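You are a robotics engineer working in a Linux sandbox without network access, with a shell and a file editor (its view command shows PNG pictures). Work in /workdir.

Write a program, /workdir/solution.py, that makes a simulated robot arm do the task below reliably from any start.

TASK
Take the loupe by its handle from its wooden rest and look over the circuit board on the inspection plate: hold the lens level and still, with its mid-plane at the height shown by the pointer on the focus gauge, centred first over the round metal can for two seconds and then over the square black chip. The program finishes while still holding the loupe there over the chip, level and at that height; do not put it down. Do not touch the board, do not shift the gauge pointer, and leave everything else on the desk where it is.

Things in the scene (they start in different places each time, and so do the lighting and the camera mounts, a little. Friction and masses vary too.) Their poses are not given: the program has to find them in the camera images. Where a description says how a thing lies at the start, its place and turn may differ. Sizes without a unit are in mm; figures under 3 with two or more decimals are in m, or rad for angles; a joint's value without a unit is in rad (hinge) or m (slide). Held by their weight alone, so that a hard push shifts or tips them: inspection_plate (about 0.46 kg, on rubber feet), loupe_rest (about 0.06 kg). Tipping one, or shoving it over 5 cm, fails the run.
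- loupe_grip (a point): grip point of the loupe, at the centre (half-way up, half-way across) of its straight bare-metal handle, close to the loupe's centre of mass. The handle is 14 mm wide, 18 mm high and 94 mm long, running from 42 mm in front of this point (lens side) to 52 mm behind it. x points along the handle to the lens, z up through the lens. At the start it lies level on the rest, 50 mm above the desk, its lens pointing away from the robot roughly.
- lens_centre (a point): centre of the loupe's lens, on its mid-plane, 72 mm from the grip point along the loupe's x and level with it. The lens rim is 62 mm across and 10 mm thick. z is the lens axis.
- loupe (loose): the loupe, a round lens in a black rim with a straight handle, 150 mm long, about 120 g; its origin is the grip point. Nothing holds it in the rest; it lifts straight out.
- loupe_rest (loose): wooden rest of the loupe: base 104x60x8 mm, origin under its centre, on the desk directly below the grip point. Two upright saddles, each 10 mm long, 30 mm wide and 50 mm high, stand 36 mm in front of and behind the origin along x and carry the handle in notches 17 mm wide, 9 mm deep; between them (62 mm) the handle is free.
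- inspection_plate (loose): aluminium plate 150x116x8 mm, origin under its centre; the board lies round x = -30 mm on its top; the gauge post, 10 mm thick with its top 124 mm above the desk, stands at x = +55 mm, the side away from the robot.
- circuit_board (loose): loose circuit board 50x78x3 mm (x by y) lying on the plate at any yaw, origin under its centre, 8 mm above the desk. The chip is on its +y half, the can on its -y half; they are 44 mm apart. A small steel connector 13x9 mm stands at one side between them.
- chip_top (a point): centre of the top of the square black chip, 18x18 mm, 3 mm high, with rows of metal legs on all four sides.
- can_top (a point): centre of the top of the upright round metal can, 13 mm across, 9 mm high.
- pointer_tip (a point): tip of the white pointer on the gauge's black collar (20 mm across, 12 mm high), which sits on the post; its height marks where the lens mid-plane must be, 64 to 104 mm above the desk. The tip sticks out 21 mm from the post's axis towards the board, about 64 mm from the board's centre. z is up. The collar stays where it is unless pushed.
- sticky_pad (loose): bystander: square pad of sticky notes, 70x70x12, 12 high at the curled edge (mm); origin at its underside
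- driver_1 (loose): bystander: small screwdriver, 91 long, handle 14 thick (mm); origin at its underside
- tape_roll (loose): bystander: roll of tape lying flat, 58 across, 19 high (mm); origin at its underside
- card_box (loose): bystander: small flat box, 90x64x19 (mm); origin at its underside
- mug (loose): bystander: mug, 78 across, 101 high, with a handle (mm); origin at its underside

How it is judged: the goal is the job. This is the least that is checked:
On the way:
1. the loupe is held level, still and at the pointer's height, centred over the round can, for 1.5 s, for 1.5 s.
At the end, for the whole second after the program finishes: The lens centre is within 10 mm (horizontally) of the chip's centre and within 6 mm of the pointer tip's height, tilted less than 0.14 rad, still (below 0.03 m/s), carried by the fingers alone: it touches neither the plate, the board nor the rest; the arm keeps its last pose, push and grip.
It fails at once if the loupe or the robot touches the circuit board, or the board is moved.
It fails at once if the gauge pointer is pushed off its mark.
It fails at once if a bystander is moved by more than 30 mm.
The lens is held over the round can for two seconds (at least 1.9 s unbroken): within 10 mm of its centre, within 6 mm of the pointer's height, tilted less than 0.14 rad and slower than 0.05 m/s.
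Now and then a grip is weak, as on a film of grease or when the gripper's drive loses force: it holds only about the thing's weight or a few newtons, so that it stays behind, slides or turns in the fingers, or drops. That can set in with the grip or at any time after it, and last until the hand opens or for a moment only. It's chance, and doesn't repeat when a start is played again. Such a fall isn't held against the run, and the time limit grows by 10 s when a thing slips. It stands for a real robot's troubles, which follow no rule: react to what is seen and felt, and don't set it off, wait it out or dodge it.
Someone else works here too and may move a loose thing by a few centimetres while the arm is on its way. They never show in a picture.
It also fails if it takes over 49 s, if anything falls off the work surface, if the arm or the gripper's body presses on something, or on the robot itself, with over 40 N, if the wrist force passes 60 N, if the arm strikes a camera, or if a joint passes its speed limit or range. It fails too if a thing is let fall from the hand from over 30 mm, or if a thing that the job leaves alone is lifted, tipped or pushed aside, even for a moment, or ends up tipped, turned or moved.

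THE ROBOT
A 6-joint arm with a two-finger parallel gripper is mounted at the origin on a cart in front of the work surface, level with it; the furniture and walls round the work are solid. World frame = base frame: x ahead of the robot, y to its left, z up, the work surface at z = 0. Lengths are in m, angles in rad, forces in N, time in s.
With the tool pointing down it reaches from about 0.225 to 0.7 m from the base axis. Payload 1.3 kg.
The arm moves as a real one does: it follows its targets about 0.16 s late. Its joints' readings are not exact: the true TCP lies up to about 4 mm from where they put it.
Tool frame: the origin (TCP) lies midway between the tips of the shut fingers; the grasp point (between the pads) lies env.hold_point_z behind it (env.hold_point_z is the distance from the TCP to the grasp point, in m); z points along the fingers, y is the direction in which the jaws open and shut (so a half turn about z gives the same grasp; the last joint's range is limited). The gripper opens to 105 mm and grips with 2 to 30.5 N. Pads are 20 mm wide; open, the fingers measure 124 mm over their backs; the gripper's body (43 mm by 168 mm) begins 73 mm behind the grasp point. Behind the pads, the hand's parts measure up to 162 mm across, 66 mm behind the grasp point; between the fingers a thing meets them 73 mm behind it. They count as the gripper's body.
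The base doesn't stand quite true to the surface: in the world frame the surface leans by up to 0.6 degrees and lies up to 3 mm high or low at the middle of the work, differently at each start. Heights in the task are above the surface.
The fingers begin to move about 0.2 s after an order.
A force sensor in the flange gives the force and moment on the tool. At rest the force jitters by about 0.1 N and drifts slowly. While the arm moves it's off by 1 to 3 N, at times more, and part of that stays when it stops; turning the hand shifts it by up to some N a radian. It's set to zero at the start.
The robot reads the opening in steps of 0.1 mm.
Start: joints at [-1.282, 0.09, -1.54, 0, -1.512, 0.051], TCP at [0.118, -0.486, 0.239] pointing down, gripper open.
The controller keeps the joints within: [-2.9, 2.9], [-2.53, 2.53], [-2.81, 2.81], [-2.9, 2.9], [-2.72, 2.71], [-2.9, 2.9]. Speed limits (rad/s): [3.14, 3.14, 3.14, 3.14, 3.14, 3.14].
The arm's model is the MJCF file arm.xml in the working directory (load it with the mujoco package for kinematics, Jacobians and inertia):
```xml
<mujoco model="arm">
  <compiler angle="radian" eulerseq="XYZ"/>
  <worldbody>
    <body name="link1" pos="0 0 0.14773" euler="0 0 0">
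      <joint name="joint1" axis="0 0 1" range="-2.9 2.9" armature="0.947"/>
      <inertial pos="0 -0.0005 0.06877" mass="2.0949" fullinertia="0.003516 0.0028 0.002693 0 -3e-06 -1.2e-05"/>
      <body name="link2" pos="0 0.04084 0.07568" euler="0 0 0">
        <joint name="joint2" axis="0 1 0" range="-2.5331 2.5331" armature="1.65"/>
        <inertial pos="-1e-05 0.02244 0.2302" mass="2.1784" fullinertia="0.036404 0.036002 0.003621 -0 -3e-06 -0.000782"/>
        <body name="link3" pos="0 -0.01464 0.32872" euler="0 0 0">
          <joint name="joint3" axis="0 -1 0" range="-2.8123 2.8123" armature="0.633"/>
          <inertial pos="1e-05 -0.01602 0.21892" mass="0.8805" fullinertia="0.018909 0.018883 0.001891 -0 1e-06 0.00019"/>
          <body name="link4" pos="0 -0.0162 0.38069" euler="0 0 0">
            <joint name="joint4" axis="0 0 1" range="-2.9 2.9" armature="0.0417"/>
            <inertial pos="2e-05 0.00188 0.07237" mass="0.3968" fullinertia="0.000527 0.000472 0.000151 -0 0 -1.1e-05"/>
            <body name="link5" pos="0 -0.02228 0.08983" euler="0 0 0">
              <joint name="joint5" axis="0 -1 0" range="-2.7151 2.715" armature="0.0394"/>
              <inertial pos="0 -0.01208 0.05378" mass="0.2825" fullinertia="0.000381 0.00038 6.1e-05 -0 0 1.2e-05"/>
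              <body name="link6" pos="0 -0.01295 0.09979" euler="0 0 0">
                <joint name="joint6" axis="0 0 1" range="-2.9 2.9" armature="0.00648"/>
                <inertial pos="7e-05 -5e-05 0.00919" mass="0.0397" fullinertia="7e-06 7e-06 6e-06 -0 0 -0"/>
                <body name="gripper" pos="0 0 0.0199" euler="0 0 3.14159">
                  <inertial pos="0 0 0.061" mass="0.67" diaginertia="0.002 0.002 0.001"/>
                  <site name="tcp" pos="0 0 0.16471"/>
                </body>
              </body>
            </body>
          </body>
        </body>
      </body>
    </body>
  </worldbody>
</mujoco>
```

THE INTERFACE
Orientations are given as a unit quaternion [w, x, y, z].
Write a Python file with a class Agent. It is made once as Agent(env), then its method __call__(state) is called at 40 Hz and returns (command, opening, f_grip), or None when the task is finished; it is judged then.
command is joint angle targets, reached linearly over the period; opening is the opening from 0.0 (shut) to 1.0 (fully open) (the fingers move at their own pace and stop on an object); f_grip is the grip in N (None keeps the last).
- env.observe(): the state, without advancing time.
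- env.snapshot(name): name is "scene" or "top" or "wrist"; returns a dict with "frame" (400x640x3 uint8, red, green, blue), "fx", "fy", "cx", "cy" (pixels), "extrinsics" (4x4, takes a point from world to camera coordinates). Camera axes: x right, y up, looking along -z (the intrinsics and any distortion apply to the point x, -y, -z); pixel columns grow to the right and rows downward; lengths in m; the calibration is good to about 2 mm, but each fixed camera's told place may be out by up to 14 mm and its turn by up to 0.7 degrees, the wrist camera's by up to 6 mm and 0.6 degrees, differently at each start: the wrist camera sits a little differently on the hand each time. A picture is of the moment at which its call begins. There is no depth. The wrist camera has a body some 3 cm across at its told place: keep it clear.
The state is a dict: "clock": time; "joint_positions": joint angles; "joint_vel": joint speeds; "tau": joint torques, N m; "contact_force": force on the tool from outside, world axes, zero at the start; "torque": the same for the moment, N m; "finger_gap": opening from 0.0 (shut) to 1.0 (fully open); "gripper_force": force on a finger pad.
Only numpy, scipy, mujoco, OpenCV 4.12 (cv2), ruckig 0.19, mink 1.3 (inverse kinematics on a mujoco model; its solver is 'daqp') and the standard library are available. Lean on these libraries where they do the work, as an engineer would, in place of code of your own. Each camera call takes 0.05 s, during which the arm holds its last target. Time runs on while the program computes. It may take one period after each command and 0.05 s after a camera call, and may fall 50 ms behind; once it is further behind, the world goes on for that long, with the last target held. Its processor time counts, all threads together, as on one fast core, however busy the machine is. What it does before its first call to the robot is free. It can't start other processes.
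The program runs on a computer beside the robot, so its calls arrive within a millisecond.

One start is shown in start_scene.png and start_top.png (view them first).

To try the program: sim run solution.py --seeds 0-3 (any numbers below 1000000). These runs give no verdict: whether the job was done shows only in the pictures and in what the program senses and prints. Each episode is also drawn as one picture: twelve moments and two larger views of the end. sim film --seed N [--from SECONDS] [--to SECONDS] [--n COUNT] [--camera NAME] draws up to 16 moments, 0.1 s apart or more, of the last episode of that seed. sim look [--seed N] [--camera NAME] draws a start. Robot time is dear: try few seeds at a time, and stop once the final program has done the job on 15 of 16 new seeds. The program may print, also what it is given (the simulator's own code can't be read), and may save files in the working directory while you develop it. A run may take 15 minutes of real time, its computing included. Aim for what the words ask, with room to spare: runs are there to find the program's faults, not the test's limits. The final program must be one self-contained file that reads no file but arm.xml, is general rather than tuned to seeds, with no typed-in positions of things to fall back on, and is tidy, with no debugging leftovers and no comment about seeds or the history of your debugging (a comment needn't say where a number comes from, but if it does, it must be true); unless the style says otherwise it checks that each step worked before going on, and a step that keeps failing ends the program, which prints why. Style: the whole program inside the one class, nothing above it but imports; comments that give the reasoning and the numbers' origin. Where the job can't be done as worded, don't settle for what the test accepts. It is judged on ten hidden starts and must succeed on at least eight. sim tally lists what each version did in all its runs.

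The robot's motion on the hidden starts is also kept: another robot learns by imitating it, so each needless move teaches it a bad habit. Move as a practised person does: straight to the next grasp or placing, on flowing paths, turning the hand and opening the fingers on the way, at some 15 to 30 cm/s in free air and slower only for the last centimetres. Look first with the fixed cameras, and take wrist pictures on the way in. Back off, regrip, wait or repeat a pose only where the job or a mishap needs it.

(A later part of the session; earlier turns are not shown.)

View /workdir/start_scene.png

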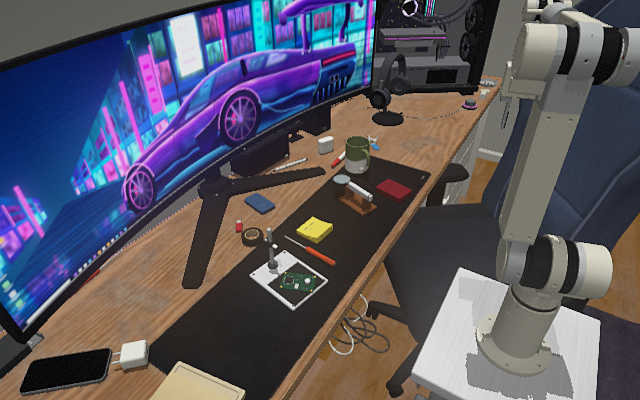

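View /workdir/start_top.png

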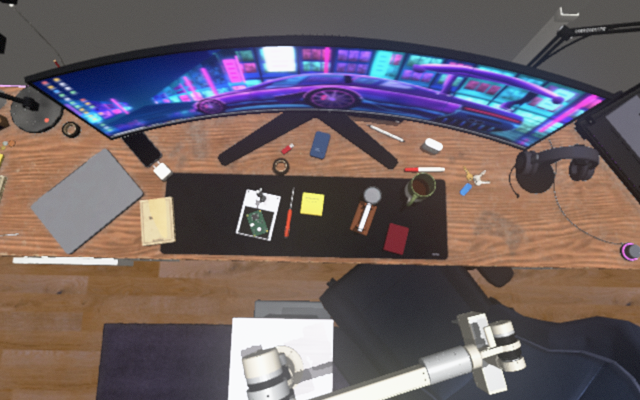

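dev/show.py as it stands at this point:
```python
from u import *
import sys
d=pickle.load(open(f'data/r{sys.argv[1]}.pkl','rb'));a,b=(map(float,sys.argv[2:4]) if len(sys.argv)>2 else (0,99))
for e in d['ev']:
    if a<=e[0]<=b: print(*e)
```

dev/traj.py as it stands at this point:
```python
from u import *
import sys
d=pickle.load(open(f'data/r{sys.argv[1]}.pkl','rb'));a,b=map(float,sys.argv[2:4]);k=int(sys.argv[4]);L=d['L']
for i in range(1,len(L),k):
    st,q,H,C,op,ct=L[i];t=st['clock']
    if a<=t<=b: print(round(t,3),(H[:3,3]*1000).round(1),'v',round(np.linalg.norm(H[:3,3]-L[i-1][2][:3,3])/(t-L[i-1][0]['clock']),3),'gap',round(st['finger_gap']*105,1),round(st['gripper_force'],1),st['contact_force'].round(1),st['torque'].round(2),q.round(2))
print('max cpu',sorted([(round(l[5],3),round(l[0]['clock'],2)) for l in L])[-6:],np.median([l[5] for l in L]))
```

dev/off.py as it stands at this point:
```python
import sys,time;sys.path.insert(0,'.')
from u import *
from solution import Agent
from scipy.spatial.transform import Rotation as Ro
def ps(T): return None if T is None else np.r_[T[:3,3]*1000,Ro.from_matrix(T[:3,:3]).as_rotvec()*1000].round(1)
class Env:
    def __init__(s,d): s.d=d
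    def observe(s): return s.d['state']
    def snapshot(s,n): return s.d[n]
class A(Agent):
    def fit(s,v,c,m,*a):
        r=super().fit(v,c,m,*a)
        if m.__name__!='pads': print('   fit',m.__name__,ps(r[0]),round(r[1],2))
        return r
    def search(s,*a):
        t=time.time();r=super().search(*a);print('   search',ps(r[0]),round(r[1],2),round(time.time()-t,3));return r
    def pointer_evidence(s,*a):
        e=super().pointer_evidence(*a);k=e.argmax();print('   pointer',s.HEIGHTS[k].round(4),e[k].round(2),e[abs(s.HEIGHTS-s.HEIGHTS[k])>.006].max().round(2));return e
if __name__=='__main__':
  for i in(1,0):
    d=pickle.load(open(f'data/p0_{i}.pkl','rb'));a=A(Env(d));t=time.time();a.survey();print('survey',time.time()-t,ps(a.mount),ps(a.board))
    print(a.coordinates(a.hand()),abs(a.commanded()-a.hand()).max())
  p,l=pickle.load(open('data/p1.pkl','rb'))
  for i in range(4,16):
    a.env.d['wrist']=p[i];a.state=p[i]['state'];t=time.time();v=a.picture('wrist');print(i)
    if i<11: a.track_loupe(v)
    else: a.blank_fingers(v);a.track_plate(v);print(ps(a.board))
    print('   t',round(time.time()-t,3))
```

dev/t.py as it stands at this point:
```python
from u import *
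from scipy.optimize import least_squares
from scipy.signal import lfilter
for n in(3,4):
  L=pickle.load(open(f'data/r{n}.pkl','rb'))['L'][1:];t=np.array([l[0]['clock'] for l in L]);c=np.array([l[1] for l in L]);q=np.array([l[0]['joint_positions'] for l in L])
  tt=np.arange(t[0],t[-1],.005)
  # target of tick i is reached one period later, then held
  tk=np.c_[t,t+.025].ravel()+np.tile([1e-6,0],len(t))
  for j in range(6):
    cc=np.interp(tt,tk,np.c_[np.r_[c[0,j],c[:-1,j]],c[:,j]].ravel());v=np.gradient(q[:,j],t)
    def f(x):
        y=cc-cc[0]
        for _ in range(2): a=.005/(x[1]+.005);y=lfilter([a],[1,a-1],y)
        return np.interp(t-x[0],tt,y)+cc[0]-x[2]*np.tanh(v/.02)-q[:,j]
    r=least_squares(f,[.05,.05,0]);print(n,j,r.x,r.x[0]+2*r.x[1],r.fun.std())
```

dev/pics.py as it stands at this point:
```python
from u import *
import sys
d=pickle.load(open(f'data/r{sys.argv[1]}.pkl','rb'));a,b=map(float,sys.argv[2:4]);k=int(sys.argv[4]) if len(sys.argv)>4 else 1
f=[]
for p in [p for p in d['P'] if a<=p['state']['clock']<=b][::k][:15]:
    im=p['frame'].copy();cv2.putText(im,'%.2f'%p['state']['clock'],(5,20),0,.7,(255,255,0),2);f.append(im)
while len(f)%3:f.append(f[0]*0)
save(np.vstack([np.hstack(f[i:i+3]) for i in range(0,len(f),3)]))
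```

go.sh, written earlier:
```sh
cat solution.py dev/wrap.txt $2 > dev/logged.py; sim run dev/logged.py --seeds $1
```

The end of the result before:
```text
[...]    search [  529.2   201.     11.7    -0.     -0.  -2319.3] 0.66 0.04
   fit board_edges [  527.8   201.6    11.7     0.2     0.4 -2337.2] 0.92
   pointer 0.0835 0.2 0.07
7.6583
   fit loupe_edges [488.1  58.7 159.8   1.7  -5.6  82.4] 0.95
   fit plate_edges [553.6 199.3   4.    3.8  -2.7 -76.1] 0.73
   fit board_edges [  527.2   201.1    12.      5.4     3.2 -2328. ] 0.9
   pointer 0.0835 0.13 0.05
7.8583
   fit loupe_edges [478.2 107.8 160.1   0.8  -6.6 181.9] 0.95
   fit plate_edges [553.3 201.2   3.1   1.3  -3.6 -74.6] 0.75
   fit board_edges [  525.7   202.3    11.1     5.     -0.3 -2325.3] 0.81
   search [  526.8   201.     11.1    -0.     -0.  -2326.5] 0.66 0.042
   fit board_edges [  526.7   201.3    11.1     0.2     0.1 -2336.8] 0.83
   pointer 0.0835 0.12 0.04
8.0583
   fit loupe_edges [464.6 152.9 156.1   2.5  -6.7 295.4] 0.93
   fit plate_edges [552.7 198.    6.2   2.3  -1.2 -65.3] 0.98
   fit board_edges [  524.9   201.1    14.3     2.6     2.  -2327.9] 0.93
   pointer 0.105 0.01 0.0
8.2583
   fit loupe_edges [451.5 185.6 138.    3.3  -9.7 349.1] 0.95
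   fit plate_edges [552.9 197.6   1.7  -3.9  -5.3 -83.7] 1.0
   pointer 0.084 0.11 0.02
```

```bash
cd /workdir; cat > dev/injD.txt <<'E'
    def inject(s,r):
        if s.held is None and not hasattr(s,'m1') and np.hypot(*(s.commanded()-s.loupe)[:2,3])<.06:
            s.m1=1;s.loupe=s.pose([.025,-.03,0])@s.loupe@s.pose([0,0,0],.15)
        if s.held is not None:
            e=np.linalg.norm(s.apply(s.hand()@s.held,s.LENS)-s.lens_target(s.CAN))
            if not hasattr(s,'m2') and e<.11: s.m2=1;s.plate=s.pose([-.03,.025,0])@s.plate@s.pose([0,0,0],.12)
            if not hasattr(s,'t0') and e<.002: s.t0=s.now()+.8
            if hasattr(s,'t0') and not hasattr(s,'off'):
                if s.t0<s.now()<s.t0+.3: return r[0],0,2.
                if s.t0+.3<s.now()<s.t0+.38: return r[0],.1336,2.
                if s.t0+.38<s.now()<s.t0+.55: return r[0],0,2.
        return r
    def grip_sound(s):
        s.state=dict(s.state,gripper_force=28.)
        return super().grip_sound()
E
cat dev/injB.txt > dev/injE.txt; cat >> dev/injE.txt <<'E'
    def track_plate(s,v):
        if not hasattr(s,'aside'): s.board_found=False;s.pointer_votes*=0;return
        super().track_plate(v)
    def look_aside(s,a):
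        s.aside=1;print('aside',s.now());return (yield from super().look_aside(a))
E
sh dev/go.sh 129 dev/injD.txt; sh dev/go.sh 128 dev/injE.txt; python dev/show.py 19 3 20|grep -e held -e search -e recov;python dev/traj.py 19 3.5 9 5|cut -c1-70; sim tally | tail -3
```

```text
seed 129: stopped at 29.56 s: the program stopped with an error, or used up its computing time (29.56 s, 0.46 s of it while the program computed)
  peaks (forces smoothed over 0.04 s; joint_speed as a share of its limit): {'wrist_N': 2.39, 'joint_speed': 0.34}
  printed:
    Traceback (most recent call last):
      File "/workdir/dev/logged.py", line 851, in __call__
        n=len(os.listdir('data'));pickle.dump(dict(L=s.L,P=s.P,ev=s.ev,plate=s.plate,board=s.board,held=s.held,mount=s.mount,votes=s.pointer_votes),open(f'data/r{n}.pkl','wb'))
                                  ~~~~~~~~~~~^^^^^^^^^^^^^^^^^^^^^^^^^^^^^^^^^^^^^^^^^^^^^^^^^^^^^^^^^^^^^^^^^^^^^^^^^^^^^^^^^^^^^^^^^^^^^^^^^^^^^^^^^^^^^^^^^^^^^^^^^^^^^^^^^^^
    OSError: [Errno 27] File too large
    The grip failed at 9.2 s; taking the loupe again.
    The grip failed at 21.1 s; taking the loupe again.
    Done at 29.4 s: the lens is over the chip, 80.5 mm above the desk.
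seed 129 drawn, picture: /workdir/pics/film_20_129.png
1 run
seed 128: stopped at 35.26 s: the program stopped with an error, or used up its computing time (35.26 s, 1.38 s of it while the program computed)
  peaks (forces smoothed over 0.04 s; joint_speed as a share of its limit): {'wrist_N': 2.94, 'joint_speed': 0.51}
  printed:
    Traceback (most recent call last):
      File "/workdir/dev/logged.py", line 851, in __call__
        n=len(os.listdir('data'));pickle.dump(dict(L=s.L,P=s.P,ev=s.ev,plate=s.plate,board=s.board,held=s.held,mount=s.mount,votes=s.pointer_votes),open(f'data/r{n}.pkl','wb'))
                                  ~~~~~~~~~~~^^^^^^^^^^^^^^^^^^^^^^^^^^^^^^^^^^^^^^^^^^^^^^^^^^^^^^^^^^^^^^^^^^^^^^^^^^^^^^^^^^^^^^^^^^^^^^^^^^^^^^^^^^^^^^^^^^^^^^^^^^^^^^^^^^^
    OSError: [Errno 27] File too large
    The grip failed at 7.1 s; taking the loupe again.
    The grip failed at 9.7 s; taking the loupe again.
    aside 17.6333
    The grip failed at 20.4 s; taking the loupe again.
    The grip failed at 31.0 s; taking the loupe again.
    Stopped at 35.1 s: the loupe could not be held in four tries.
seed 128 drawn, picture: /workdir/pics/film_21_128.png
1 run
version 10, dev/logged.py: 1 runs, on seeds 129; peak wrist force 2 N, highest fall 0 mm, largest shift of a thing to be left alone 0 mm
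version 11, dev/logged.py: 1 runs, on seeds 128; peak wrist force 3 N, highest fall 95 mm, largest shift of a thing to be left alone 12 mm
The program as it stands hasn't run.
Traceback (most recent call last):
  File "/workdir/dev/show.py", line 3, in <module>
    d=pickle.load(open(f'data/r{sys.argv[1]}.pkl','rb'));a,b=(map(float,sys.argv[2:4]) if len(sys.argv)>2 else (0,99))
_pickle.UnpicklingError: pickle data was truncated
Traceback (most recent call last):
  File "/workdir/dev/traj.py", line 3, in <module>
    d=pickle.load(open(f'data/r{sys.argv[1]}.pkl','rb'));a,b=map(float,sys.argv[2:4]);k=int(sys.argv[4]);L=d['L']
_pickle.UnpicklingError: pickle data was truncated
```

```bash
cd /workdir; ls -la data | tail -4; ulimit -f; sim film --seed 128 --from 7 --to 22 --n 16 --camera wrist; sim film --seed 129 --from 8 --to 23 --n 16 --camera wrist; python - <<'E'
import pickle,io,sys
import numpy as np
# L is written first in the pickle, so it survives the truncation
class U(pickle._Unpickler): pass
for n in(19,20):
    u=U(open(f'data/r{n}.pkl','rb'))
    try:u.load()
    except Exception as e: pass
    L=[v for v in u.memo.values() if isinstance(v,list) and len(v)>500][0];P=[v for v in u.memo.values() if isinstance(v,dict) and 'frame' in v and 'state' in v]
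    print(n,len(L),len(P));pickle.dump(dict(L=L,P=P,ev=[]),open(f'data/r{n}.pkl','wb'))
E
python dev/traj.py 19 8 23 10|cut -c1-70;python dev/traj.py 20 7 24 10|cut -c1-70
```

```text
-rw-r--r-- 1 agent agent 34114678 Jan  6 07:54 r6.pkl
-rw-r--r-- 1 agent agent 37962078 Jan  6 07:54 r7.pkl
-rw-r--r-- 1 agent agent 39497791 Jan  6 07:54 r8.pkl
-rw-r--r-- 1 agent agent 38757067 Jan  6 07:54 r9.pkl
unlimited
picture: /workdir/pics/part_0_128.png
picture: /workdir/pics/part_1_129.png
19 911 86
20 1066 86
8.233 [ 494.  -151.3  156.3] v 0.215 gap 13.8 28.0 [ 3.6  2.8 -0.3] [ 
8.583 [ 458.  -182.2  137. ] v 0.116 gap 13.8 28.0 [2.7 1.4 1.3] [ 0.1
8.933 [ 450.6 -175.3  121.8] v 0.082 gap 13.8 28.0 [1.8 2.3 1.5] [ 0.2
9.233 [ 470.1 -177.7  112. ] v 0.062 gap 13.8 28.0 [3.1 2.6 1.8] [ 0.2
9.583 [ 469.5 -177.1   82.7] v 0.018 gap 13.8 28.0 [2.8 3.2 0.1] [ 0.2
9.933 [ 470.1 -177.7  111.7] v 0.184 gap 13.8 28.0 [3.4 1.5 1. ] [ 0.1
10.233 [ 471.9 -176.3  153. ] v 0.059 gap 13.8 28.0 [ 3.3  1.9 -0.2] [
10.583 [ 498.2 -144.   156.7] v 0.18 gap 14.0 2.0 [ 2.3 -0.  -0.2] [ 0
10.933 [533.7 -66.2 156.3] v 0.258 gap 13.8 28.0 [ 4.6  5.1 -0.5] [ 0.
11.233 [553.2   7.1 156.1] v 0.255 gap 13.8 28.0 [2.4 4.5 1.4] [ 0.05 
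11.583 [563.   96.1 155.9] v 0.241 gap 13.8 28.0 [3.6 5.5 1.3] [-0.01 
11.933 [561.2 182.6 155.9] v 0.219 gap 13.8 28.0 [2.6 5.6 0.8] [ 0.02 
12.233 [564.7 220.5 134.8] v 0.139 gap 13.8 28.0 [3.6 6.1 1.4] [-0.   
12.583 [564.  220.4  73.3] v 0.15 gap 13.8 28.0 [3.1 5.4 0.9] [-0.08  
12.883 [563.9 220.3  56.7] v 0.005 gap 13.8 28.0 [3.1 4.4 0.5] [-0.07 
13.133 [564.4 220.4  57. ] v 0.005 gap 46.0 0.0 [3.4 5.1 2.1] [-0.03  
13.483 [563.8 220.2  56.3] v 0.002 gap 50.0 0.0 [3.1 5.  2.1] [-0.03  
13.733 [563.5 218.8  53.7] v 0.007 gap 45.1 0.0 [3.2 5.2 2.1] [-0.04  
14.033 [563.9 219.2  53.9] v 0.0 gap 13.8 28.0 [2.1 4.5 1.7] [-0.06  0
14.333 [564.3 219.2  67.5] v 0.08 gap 13.8 28.0 [3.4 5.7 1. ] [-0.08  
14.683 [565.7 212.5 116.8] v 0.197 gap 13.8 28.0 [2.1 6.2 1. ] [-0.05 
15.033 [566.5 158.8 158.6] v 0.221 gap 13.8 28.0 [2.6 4.1 1.8] [-0.08 
15.333 [566.4  85.8 158.5] v 0.253 gap 13.8 28.0 [1.9 6.8 1.1] [ 0.02 
15.683 [554.8  -2.6 158.3] v 0.241 gap 13.8 28.0 [3.7 5.3 1.4] [ 0.08 
16.033 [528.8 -88.7 158.2] v 0.257 gap 13.8 28.0 [3.1 3.2 0.4] [ 0.05 
16.333 [ 495.8 -152.5  158.1] v 0.215 gap 13.8 28.0 [ 2.5  2.8 -0.7] [
16.683 [ 468.3 -177.6  130.6] v 0.156 gap 13.8 28.0 [3.3 1.5 0.8] [ 0.
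17.033 [ 468.  -177.4   84.1] v 0.024 gap 13.8 28.0 [3.1 2.  0.1] [ 0.
17.333 [ 468.7 -178.1   78.8] v 0.043 gap 13.8 28.0 [3.4 3.1 0.9] [ 0.
17.683 [ 467.6 -177.5   77.7] v 0.011 gap 13.8 28.0 [2.4 2.  0.8] [ 0.
18.033 [ 468.8 -177.7   79. ] v 0.004 gap 13.8 28.0 [3.3 1.8 1. ] [ 0.
18.333 [ 468.9 -177.7   79.3] v 0.001 gap 13.8 28.0 [2.9 1.6 0.5] [ 0.
18.683 [ 468.9 -177.7   79.3] v 0.0 gap 13.8 28.0 [2.9 1.8 0.7] [ 0.2 
19.033 [ 468.9 -177.7   79.3] v 0.0 gap 13.8 28.0 [3.  1.7 0.8] [ 0.21
19.333 [ 468.9 -177.7   79.3] v 0.0 gap 13.8 28.0 [3.1 1.7 0.6] [ 0.21
19.683 [ 468.9 -177.7   79.3] v 0.0 gap 13.8 28.0 [2.9 1.7 0.5] [ 0.21
20.033 [ 468.9 -177.7   79.3] v 0.001 gap 13.8 28.0 [2.9 1.7 0.6] [ 0.
20.333 [ 469.1 -177.5   80.4] v 0.021 gap 13.8 28.0 [3.1 3.  0.6] [ 0.
20.683 [ 446.4 -181.6   83.2] v 0.099 gap 13.8 28.0 [4.  4.9 1.3] [ 0.
21.033 [ 425.7 -183.9   81.7] v 0.001 gap 13.8 28.0 [3.4 2.5 1.2] [ 0.
21.333 [ 424.4 -184.    83.5] v 0.041 gap 13.8 28.0 [3.1 1.7 1.5] [ 0.
21.683 [ 450.5 -165.8  119.6] v 0.216 gap 13.8 28.0 [2.7 2.  0.1] [ 0.
22.033 [496.8 -98.2 155.8] v 0.258 gap 13.8 28.0 [4.1 4.1 1.3] [ 0.2  
22.333 [526.5 -27.3 156.1] v 0.262 gap 13.8 28.0 [ 3.   4.5 -0.2] [ 0.
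22.683 [549.   61.2 156.2] v 0.244 gap 13.8 28.0 [3.2 4.9 0.8] [-0.01 
max cpu [(0.03, 24.68), (0.031, 3.71), (0.031, 4.31), (0.034, 13.41), 
7.267 [480.3  74.3 156.5] v 0.235 gap 11.8 0.0 [-2.1 -1.8 -0.3] [-0.03
7.517 [486.3  21.1 158.2] v 0.165 gap 2.1 0.0 [-1.4 -0.8 -0.6] [-0.02 
7.767 [487.2   3.5 159. ] v 0.023 gap 47.1 0.0 [-1.5 -1.5 -1.5] [0.01 
8.592 [486.    3.  154.8] v 0.022 gap 50.0 0.0 [-1.6 -1.3 -0.6] [0.   
8.942 [470.1  17.1 111.4] v 0.217 gap 36.0 0.0 [-1.7 -1.3 -0.8] [0.03 
9.242 [467.7  17.8  57.2] v 0.186 gap 36.0 0.0 [-1.4 -0.2 -1.7] [0.02 
9.542 [467.   17.3  21.4] v 0.024 gap 36.0 0.1 [-1.3 -1.4 -1.9] [0.01 
9.842 [468.6  17.6  21.8] v 0.001 gap 14.6 26.7 [-1.9 -1.4 -1.7] [0.03
10.192 [469.7  17.   37.2] v 0.074 gap 14.6 26.7 [-1.5 -2.  -2.3] [0.0
10.492 [471.   17.8  54.2] v 0.05 gap 14.6 26.7 [-0.9 -1.1 -3. ] [0.04
10.842 [471.2  19.2  72.2] v 0.053 gap 14.6 26.7 [-1.1 -2.5 -2.5] [-0.
11.192 [470.3  41.9  89.5] v 0.094 gap 14.6 26.7 [-2.1 -1.5 -2.6] [0.0
11.492 [467.1  74.1 106.7] v 0.179 gap 14.6 26.7 [-1.3 -2.6 -2.5] [-0.
11.842 [450.5 152.2 154.7] v 0.244 gap 14.6 26.7 [-1.3 -3.1 -0.9] [-0.
12.192 [423.4 217.8 157.4] v 0.156 gap 14.6 26.7 [-2.7 -1.5 -2.6] [-0.
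12.492 [417.6 228.7 120.5] v 0.176 gap 14.6 26.7 [-1.7 -1.5 -2.3] [-0.
12.842 [415.4 229.1  78.9] v 0.028 gap 14.6 26.7 [-2.7 -2.  -1.7] [-0.
13.142 [415.3 228.7  68.7] v 0.009 gap 14.6 26.7 [-1.9 -1.7 -2.2] [-0.
13.392 [415.9 229.   69.1] v 0.005 gap 39.3 0.0 [-2.5 -1.4 -0.9] [-0.0
13.642 [416.  228.9  69.1] v 0.001 gap 50.0 0.0 [-2.3 -1.5 -1.1] [-0.0
14.508 [423.1 230.1  65.1] v 0.062 gap 50.0 0.0 [-1.6 -1.8  0.2] [-0.0
14.758 [423.3 229.   50.5] v 0.008 gap 45.1 0.0 [-3.4 -2.2 -0.7] [-0.0
15.058 [423.8 229.3  50.9] v 0.0 gap 13.8 28.0 [-3.  -1.8 -1.3] [-0.06
15.358 [422.8 228.7  61.6] v 0.084 gap 13.8 28.0 [-2.1 -1.1 -3.1] [-0.
15.708 [424.2 230.6 110. ] v 0.168 gap 13.8 28.0 [-3.3 -1.5 -3.1] [-0.
16.058 [434.  213.6 156.3] v 0.135 gap 13.8 28.0 [-2.  -2.  -1.9] [-0.
16.358 [456.1 160.3 156.8] v 0.241 gap 13.8 28.0 [-2.5 -0.9 -1.6] [-0.
16.708 [477.9  76.2 157.4] v 0.236 gap 13.8 28.0 [-2.9 -2.3 -4.5] [-0.
17.058 [484.8 -11.6 157.7] v 0.248 gap 13.8 28.0 [-0.8 -3.1 -2. ] [-0.
17.358 [478.3 -84.9 157.8] v 0.242 gap 13.8 28.0 [-2.1 -1.2 -3.5] [0.0
17.708 [ 464.3 -147.2  157.5] v 0.092 gap 13.8 28.0 [-1.4 -1.7 -2.5] [
18.058 [ 466.4 -141.1  155.3] v 0.096 gap 13.8 28.0 [-2.4 -1.2 -2.8] [
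18.358 [477.9 -94.9 154.9] v 0.195 gap 13.8 28.0 [-1.2 -2.5 -1.8] [0.0
18.708 [486.3 -33.1 155.1] v 0.126 gap 13.8 28.0 [-1.8 -1.3 -2.3] [0.0
19.058 [487.7 -20.3 155.1] v 0.015 gap 13.8 28.0 [-1.6 -1.5 -2.2] [0.0
19.358 [486.1 -44.2 154.5] v 0.139 gap 13.8 28.0 [-3.  -0.7 -2.6] [0.0
19.708 [ 475.  -113.2  136.2] v 0.223 gap 13.8 28.0 [-0.4 -1.2 -1.9] [
20.058 [ 462.9 -155.5   93.3] v 0.158 gap 13.8 28.0 [-1.5 -1.5 -2.7] [
20.358 [ 462.3 -156.8   66.3] v 0.035 gap 13.8 28.0 [-1.7 -1.6 -1.7] [
20.708 [ 463.4 -152.1   64.9] v 0.062 gap 13.8 28.0 [-2.4 -2.  -3.3] [
21.058 [ 475.5 -104.    83.4] v 0.233 gap 13.8 28.0 [-0.9 -0.2 -3.6] [
21.358 [485.6 -33.9 128.3] v 0.3 gap 13.8 28.0 [ 0.6 -2.2 -2.2] [0.09 
21.708 [482.6  53.5 153.2] v 0.235 gap 13.8 28.0 [-0.8 -1.1 -1.6] [0.0
22.058 [463.6 139.7 153. ] v 0.252 gap 13.8 28.0 [-2.8 -1.3 -3.9] [0.0
22.358 [438.6 203.9 153.4] v 0.195 gap 13.8 28.0 [-1.7 -0.8 -2.2] [-0.
22.708 [425.5 229.  123.2] v 0.16 gap 13.8 28.0 [-2.4 -1.8 -1.9] [-0.0
23.058 [424.9 230.3  68.5] v 0.092 gap 13.8 28.0 [-1.3 -1.8 -2.8] [-0.
23.358 [426.  231.2  64. ] v 0.004 gap 13.8 28.0 [-2.3 -2.3 -2.6] [-0.
23.708 [425.8 230.4  50.9] v 0.025 gap 13.8 28.0 [-1.5 -2.   1.3] [-0.
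23.958 [426.  230.6  50.7] v 0.003 gap 33.1 0.0 [-2.7 -1.8 -1.3] [-0.0
max cpu [(0.036, 14.18), (0.037, 4.39), (0.049, 18.36), (0.583, 0.0),
```

```bash
cd /workdir; cat > dev/t.py <<'E'
from off import *
tiles=[]
for n,ts in((19,(9.2,21.1)),(20,(9.7,20.4))):
    d=pickle.load(open(f'data/r{n}.pkl','rb'));P=d['P'];e=Env({p['name']:p for p in P[:3]});e.d['state']=P[0]['state'];a=Agent(e)
    for t0 in ts:
        S=[p for p in P if t0-.75<p['state']['clock']<t0+.45]
        for p in S:
            fs=[f for f in p.get('fits',[]) if f[0]=='loupe_edges']
            if not fs: continue
            T,sh=fs[-1][1];H=np.linalg.inv(p['hand'])@T
            print(n,round(p['state']['clock'],2),len(fs),round(sh,2),(H[:3,3]*1000).round(1),round(a.lean_to_level(H),3),(a.apply(H,a.LENS)*1000).round(1),p['state']['finger_gap']*105)
        print()
        S=[p for p in S if p['state']['clock']<t0+.3][-3:]
        tiles.append(np.hstack([cv2.resize(p['frame'][0:360,220:500],None,fx=1.2,fy=1.2) for p in S]) if len(S)==3 else np.zeros((432,1008,3),'u1'))
save(np.vstack([np.hstack(tiles[:2]),np.hstack(tiles[2:])]))
E
python dev/t.py
```

View /workdir/dev/m.png

```text
19 8.63 5 0.87 [-0.4  0.7  1.9] 0.502 [62.7  0.4 36.6] 13.824100513992004
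19 8.83 1 0.77 [ 2.3  1.1 -4. ] 0.611 [61.3  0.4 37.3] 13.824100513992004
19 9.03 1 0.87 [ 1.3 -0.  -0.5] 0.589 [61.1  0.3 39.5] 13.824100513992004
19 9.23 1 0.84 [-0.6  0.3  3.9] 0.488 [63.   0.3 37.7] 13.824100513992004
19 9.43 1 0.86 [ 0.9  0.1 -0.2] 0.589 [60.7  0.3 39.8] 13.824100513992004
19 9.63 1 0.87 [ 1.2  0.  -0.3] 0.588 [61.1  0.3 39.7] 13.824100513992004

19 20.53 1 0.86 [ 2.3  0.1 -1.2] 0.585 [62.3  0.4 38.6] 13.824100513992004
19 20.73 1 0.82 [ 2.3  0.  -1.3] 0.585 [62.3  0.4 38.5] 13.824100513992004
19 20.93 1 0.89 [0.6 0.3 1.2] 0.497 [63.9  0.4 35.5] 13.824100513992004

20 9.04 1 1.0 [-33.3  -0.1  76.9] 0.503 [ 29.7   0.2 111.6] 36.022415762421474
20 9.24 1 1.0 [-15.5  -0.2  45.1] 0.509 [47.4 -0.3 80.2] 36.022415762421474
20 9.72 7 0.11 [8.8 1.1 9.9] 1.366 [23.4  1.5 80.4] 14.621644774414621
20 9.92 7 0.12 [6.5 1.4 9.2] 1.345 [22.6  1.8 79.4] 14.621644774414621
20 10.12 7 0.15 [2.1 1.2 5. ] 1.28 [22.7  1.6 73.9] 14.621644774414621

20 19.76 1 0.95 [-0.2  0.2  0.3] 0.517 [62.4  0.2 35.8] 13.824100513992004
20 19.96 1 0.83 [ 1.2  0.2 -1.1] 0.597 [60.7  0.3 39.4] 13.824100513992004
20 20.16 1 0.69 [ 2.3  1.2 -5. ] 0.619 [60.9  0.4 36.8] 13.824100513992004
20 20.36 7 0.08 [11.9  1.1 -9.5] 1.507 [16.5  1.4 62.3] 13.824100513992004
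20 20.56 1 0.73 [ 2.  -0.  -4.3] 0.613 [60.9  0.4 37.2] 13.824100513992004
20 20.76 1 0.78 [ 1.9 -0.2 -3.8] 0.612 [60.8  0.3 37.6] 13.824100513992004
```

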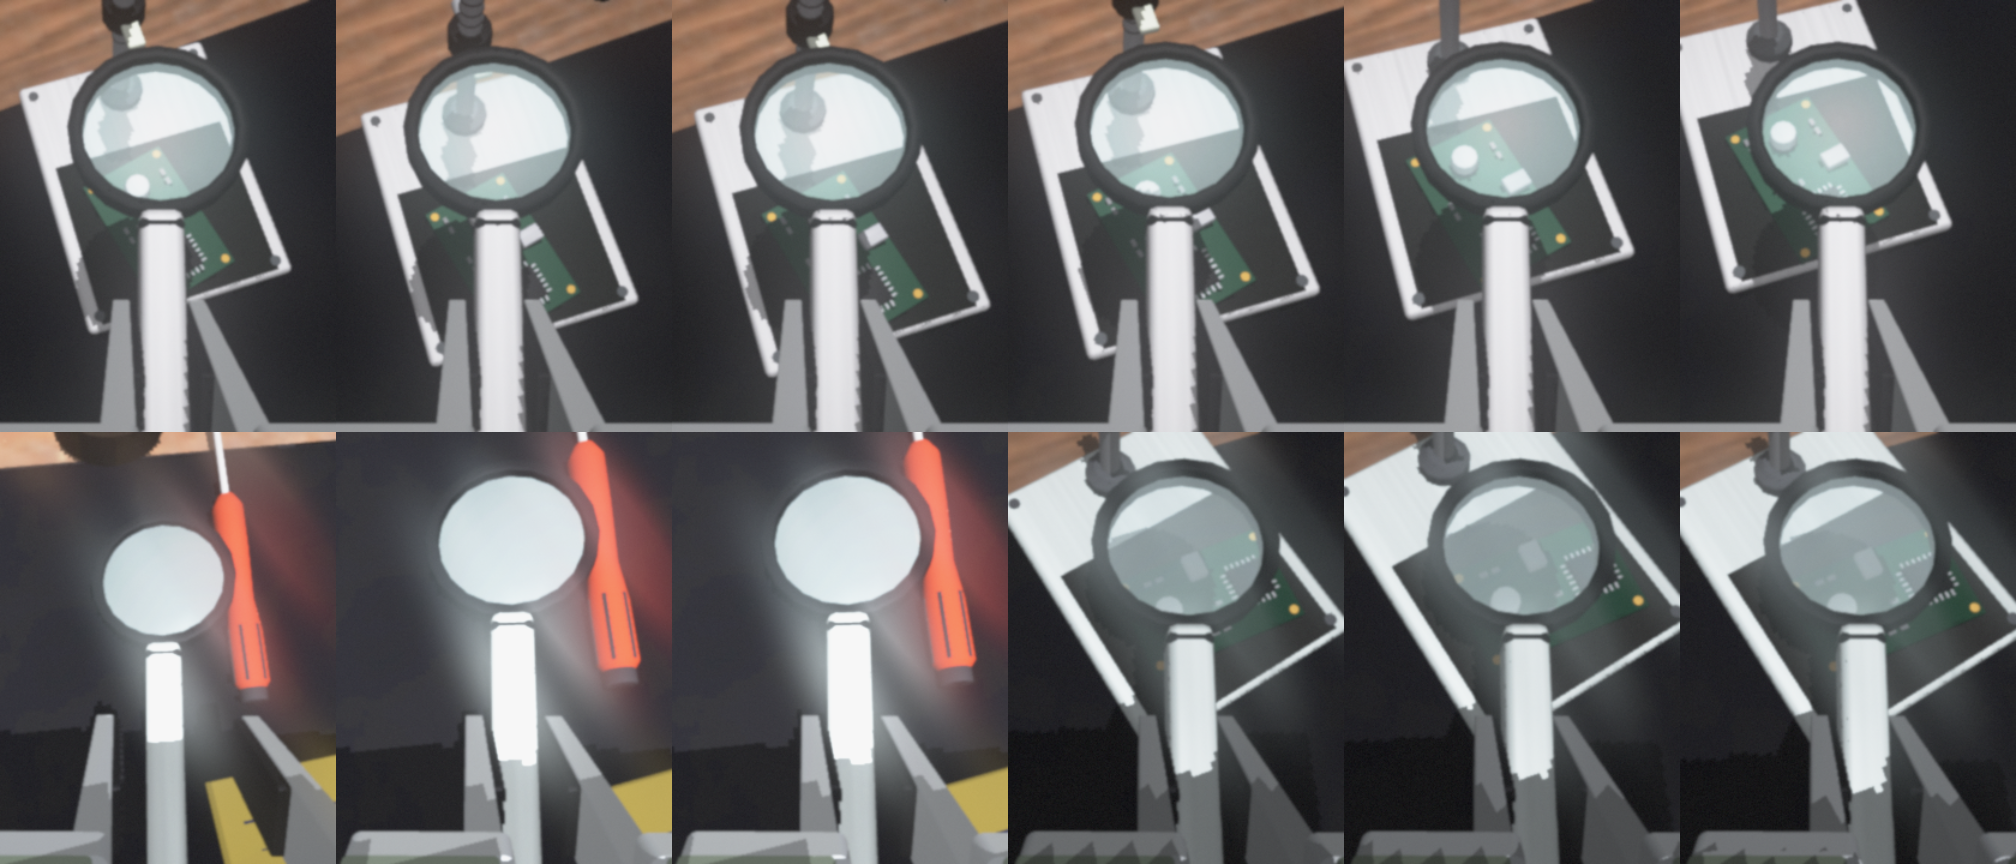

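```bash
cd /workdir; cat > dev/t.py <<'E'
from off import *
d=pickle.load(open(f'data/r20.pkl','rb'));P=d['P'];e=Env({p['name']:p for p in P[:3]});e.d['state']=P[0]['state'];a=Agent(e)
for p in P:
    if 7.5<p['state']['clock']<9.8:
        for f in p.get('fits',[]):
            T,sh=f[1];H=np.linalg.inv(p['hand'])@T;print(round(p['state']['clock'],2),ps(T),round(sh,2),(H[:3,3]*1000).round(1),round(a.lean_to_level(H),3))
E
python dev/t.py; python dev/pics.py 20 7.8 10.6
```

View /workdir/dev/m.png

```text
7.89 [ 475.8   17.    11.7 -157.6   16.4 -105.9] 0.88 [-84.2 -13.3 120.7] 0.532
7.89 [ 475.5   17.1   14.3 -159.5   35.8 -104.9] 0.91 [-83.1 -13.3 118.2] 0.551
7.89 [ 512.4 -124.4   40.6   64.    79.5  -79.5] 0.28 [-27.3 124.3 120. ] 0.605
8.44 [ 475.9   17.4   11.2 -151.1   13.9 -113.7] 0.88 [-82.4 -13.5 119.9] 0.525
8.64 [ 475.9   18.    11.3 -170.9   11.9 -124.3] 1.0 [-78.7 -13.5 118.4] 0.516
8.84 [ 476.    17.8   11.2 -164.    16.2 -125.1] 1.0 [-56.3  -4.8 105.5] 0.501
9.04 [ 476.1   17.3   10.3 -157.     9.7 -125.1] 1.0 [-33.3  -0.1  76.9] 0.503
9.24 [ 476.2   16.8   10.3 -157.9    8.5 -125.3] 1.0 [-15.5  -0.2  45.1] 0.509
9.72 [ 476.6   16.2    8.6  -23.5  -25.1 -134.8] 0.51 [ 0.5  0.4 15.6] 0.493
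9.72 [ 476.7   16.2    8.3  -22.9  -26.8 -135. ] 0.53 [ 0.5  0.4 15.9] 0.492
9.72 [ 478.6   15.6    7.   -15.6  -20.9 -134.8] 0.56 [ 1.5  0.8 18. ] 0.498
9.72 [ 478.1   15.8    7.7  -16.9   -9.3 -135.5] 0.56 [ 1.4  0.6 17.1] 0.509
9.72 [ 476.9   16.1    8.3  -21.7  -27.  -132. ] 0.52 [ 0.6  0.4 16. ] 0.491
9.72 [ 477.5   15.1    7.8   15.6  311.1 -137.1] 0.24 [ 1.   1.4 16.7] 0.831
9.72 [ 480.8   15.    17.6   49.5  845.9 -122.4] 0.11 [8.8 1.1 9.9] 1.366
```

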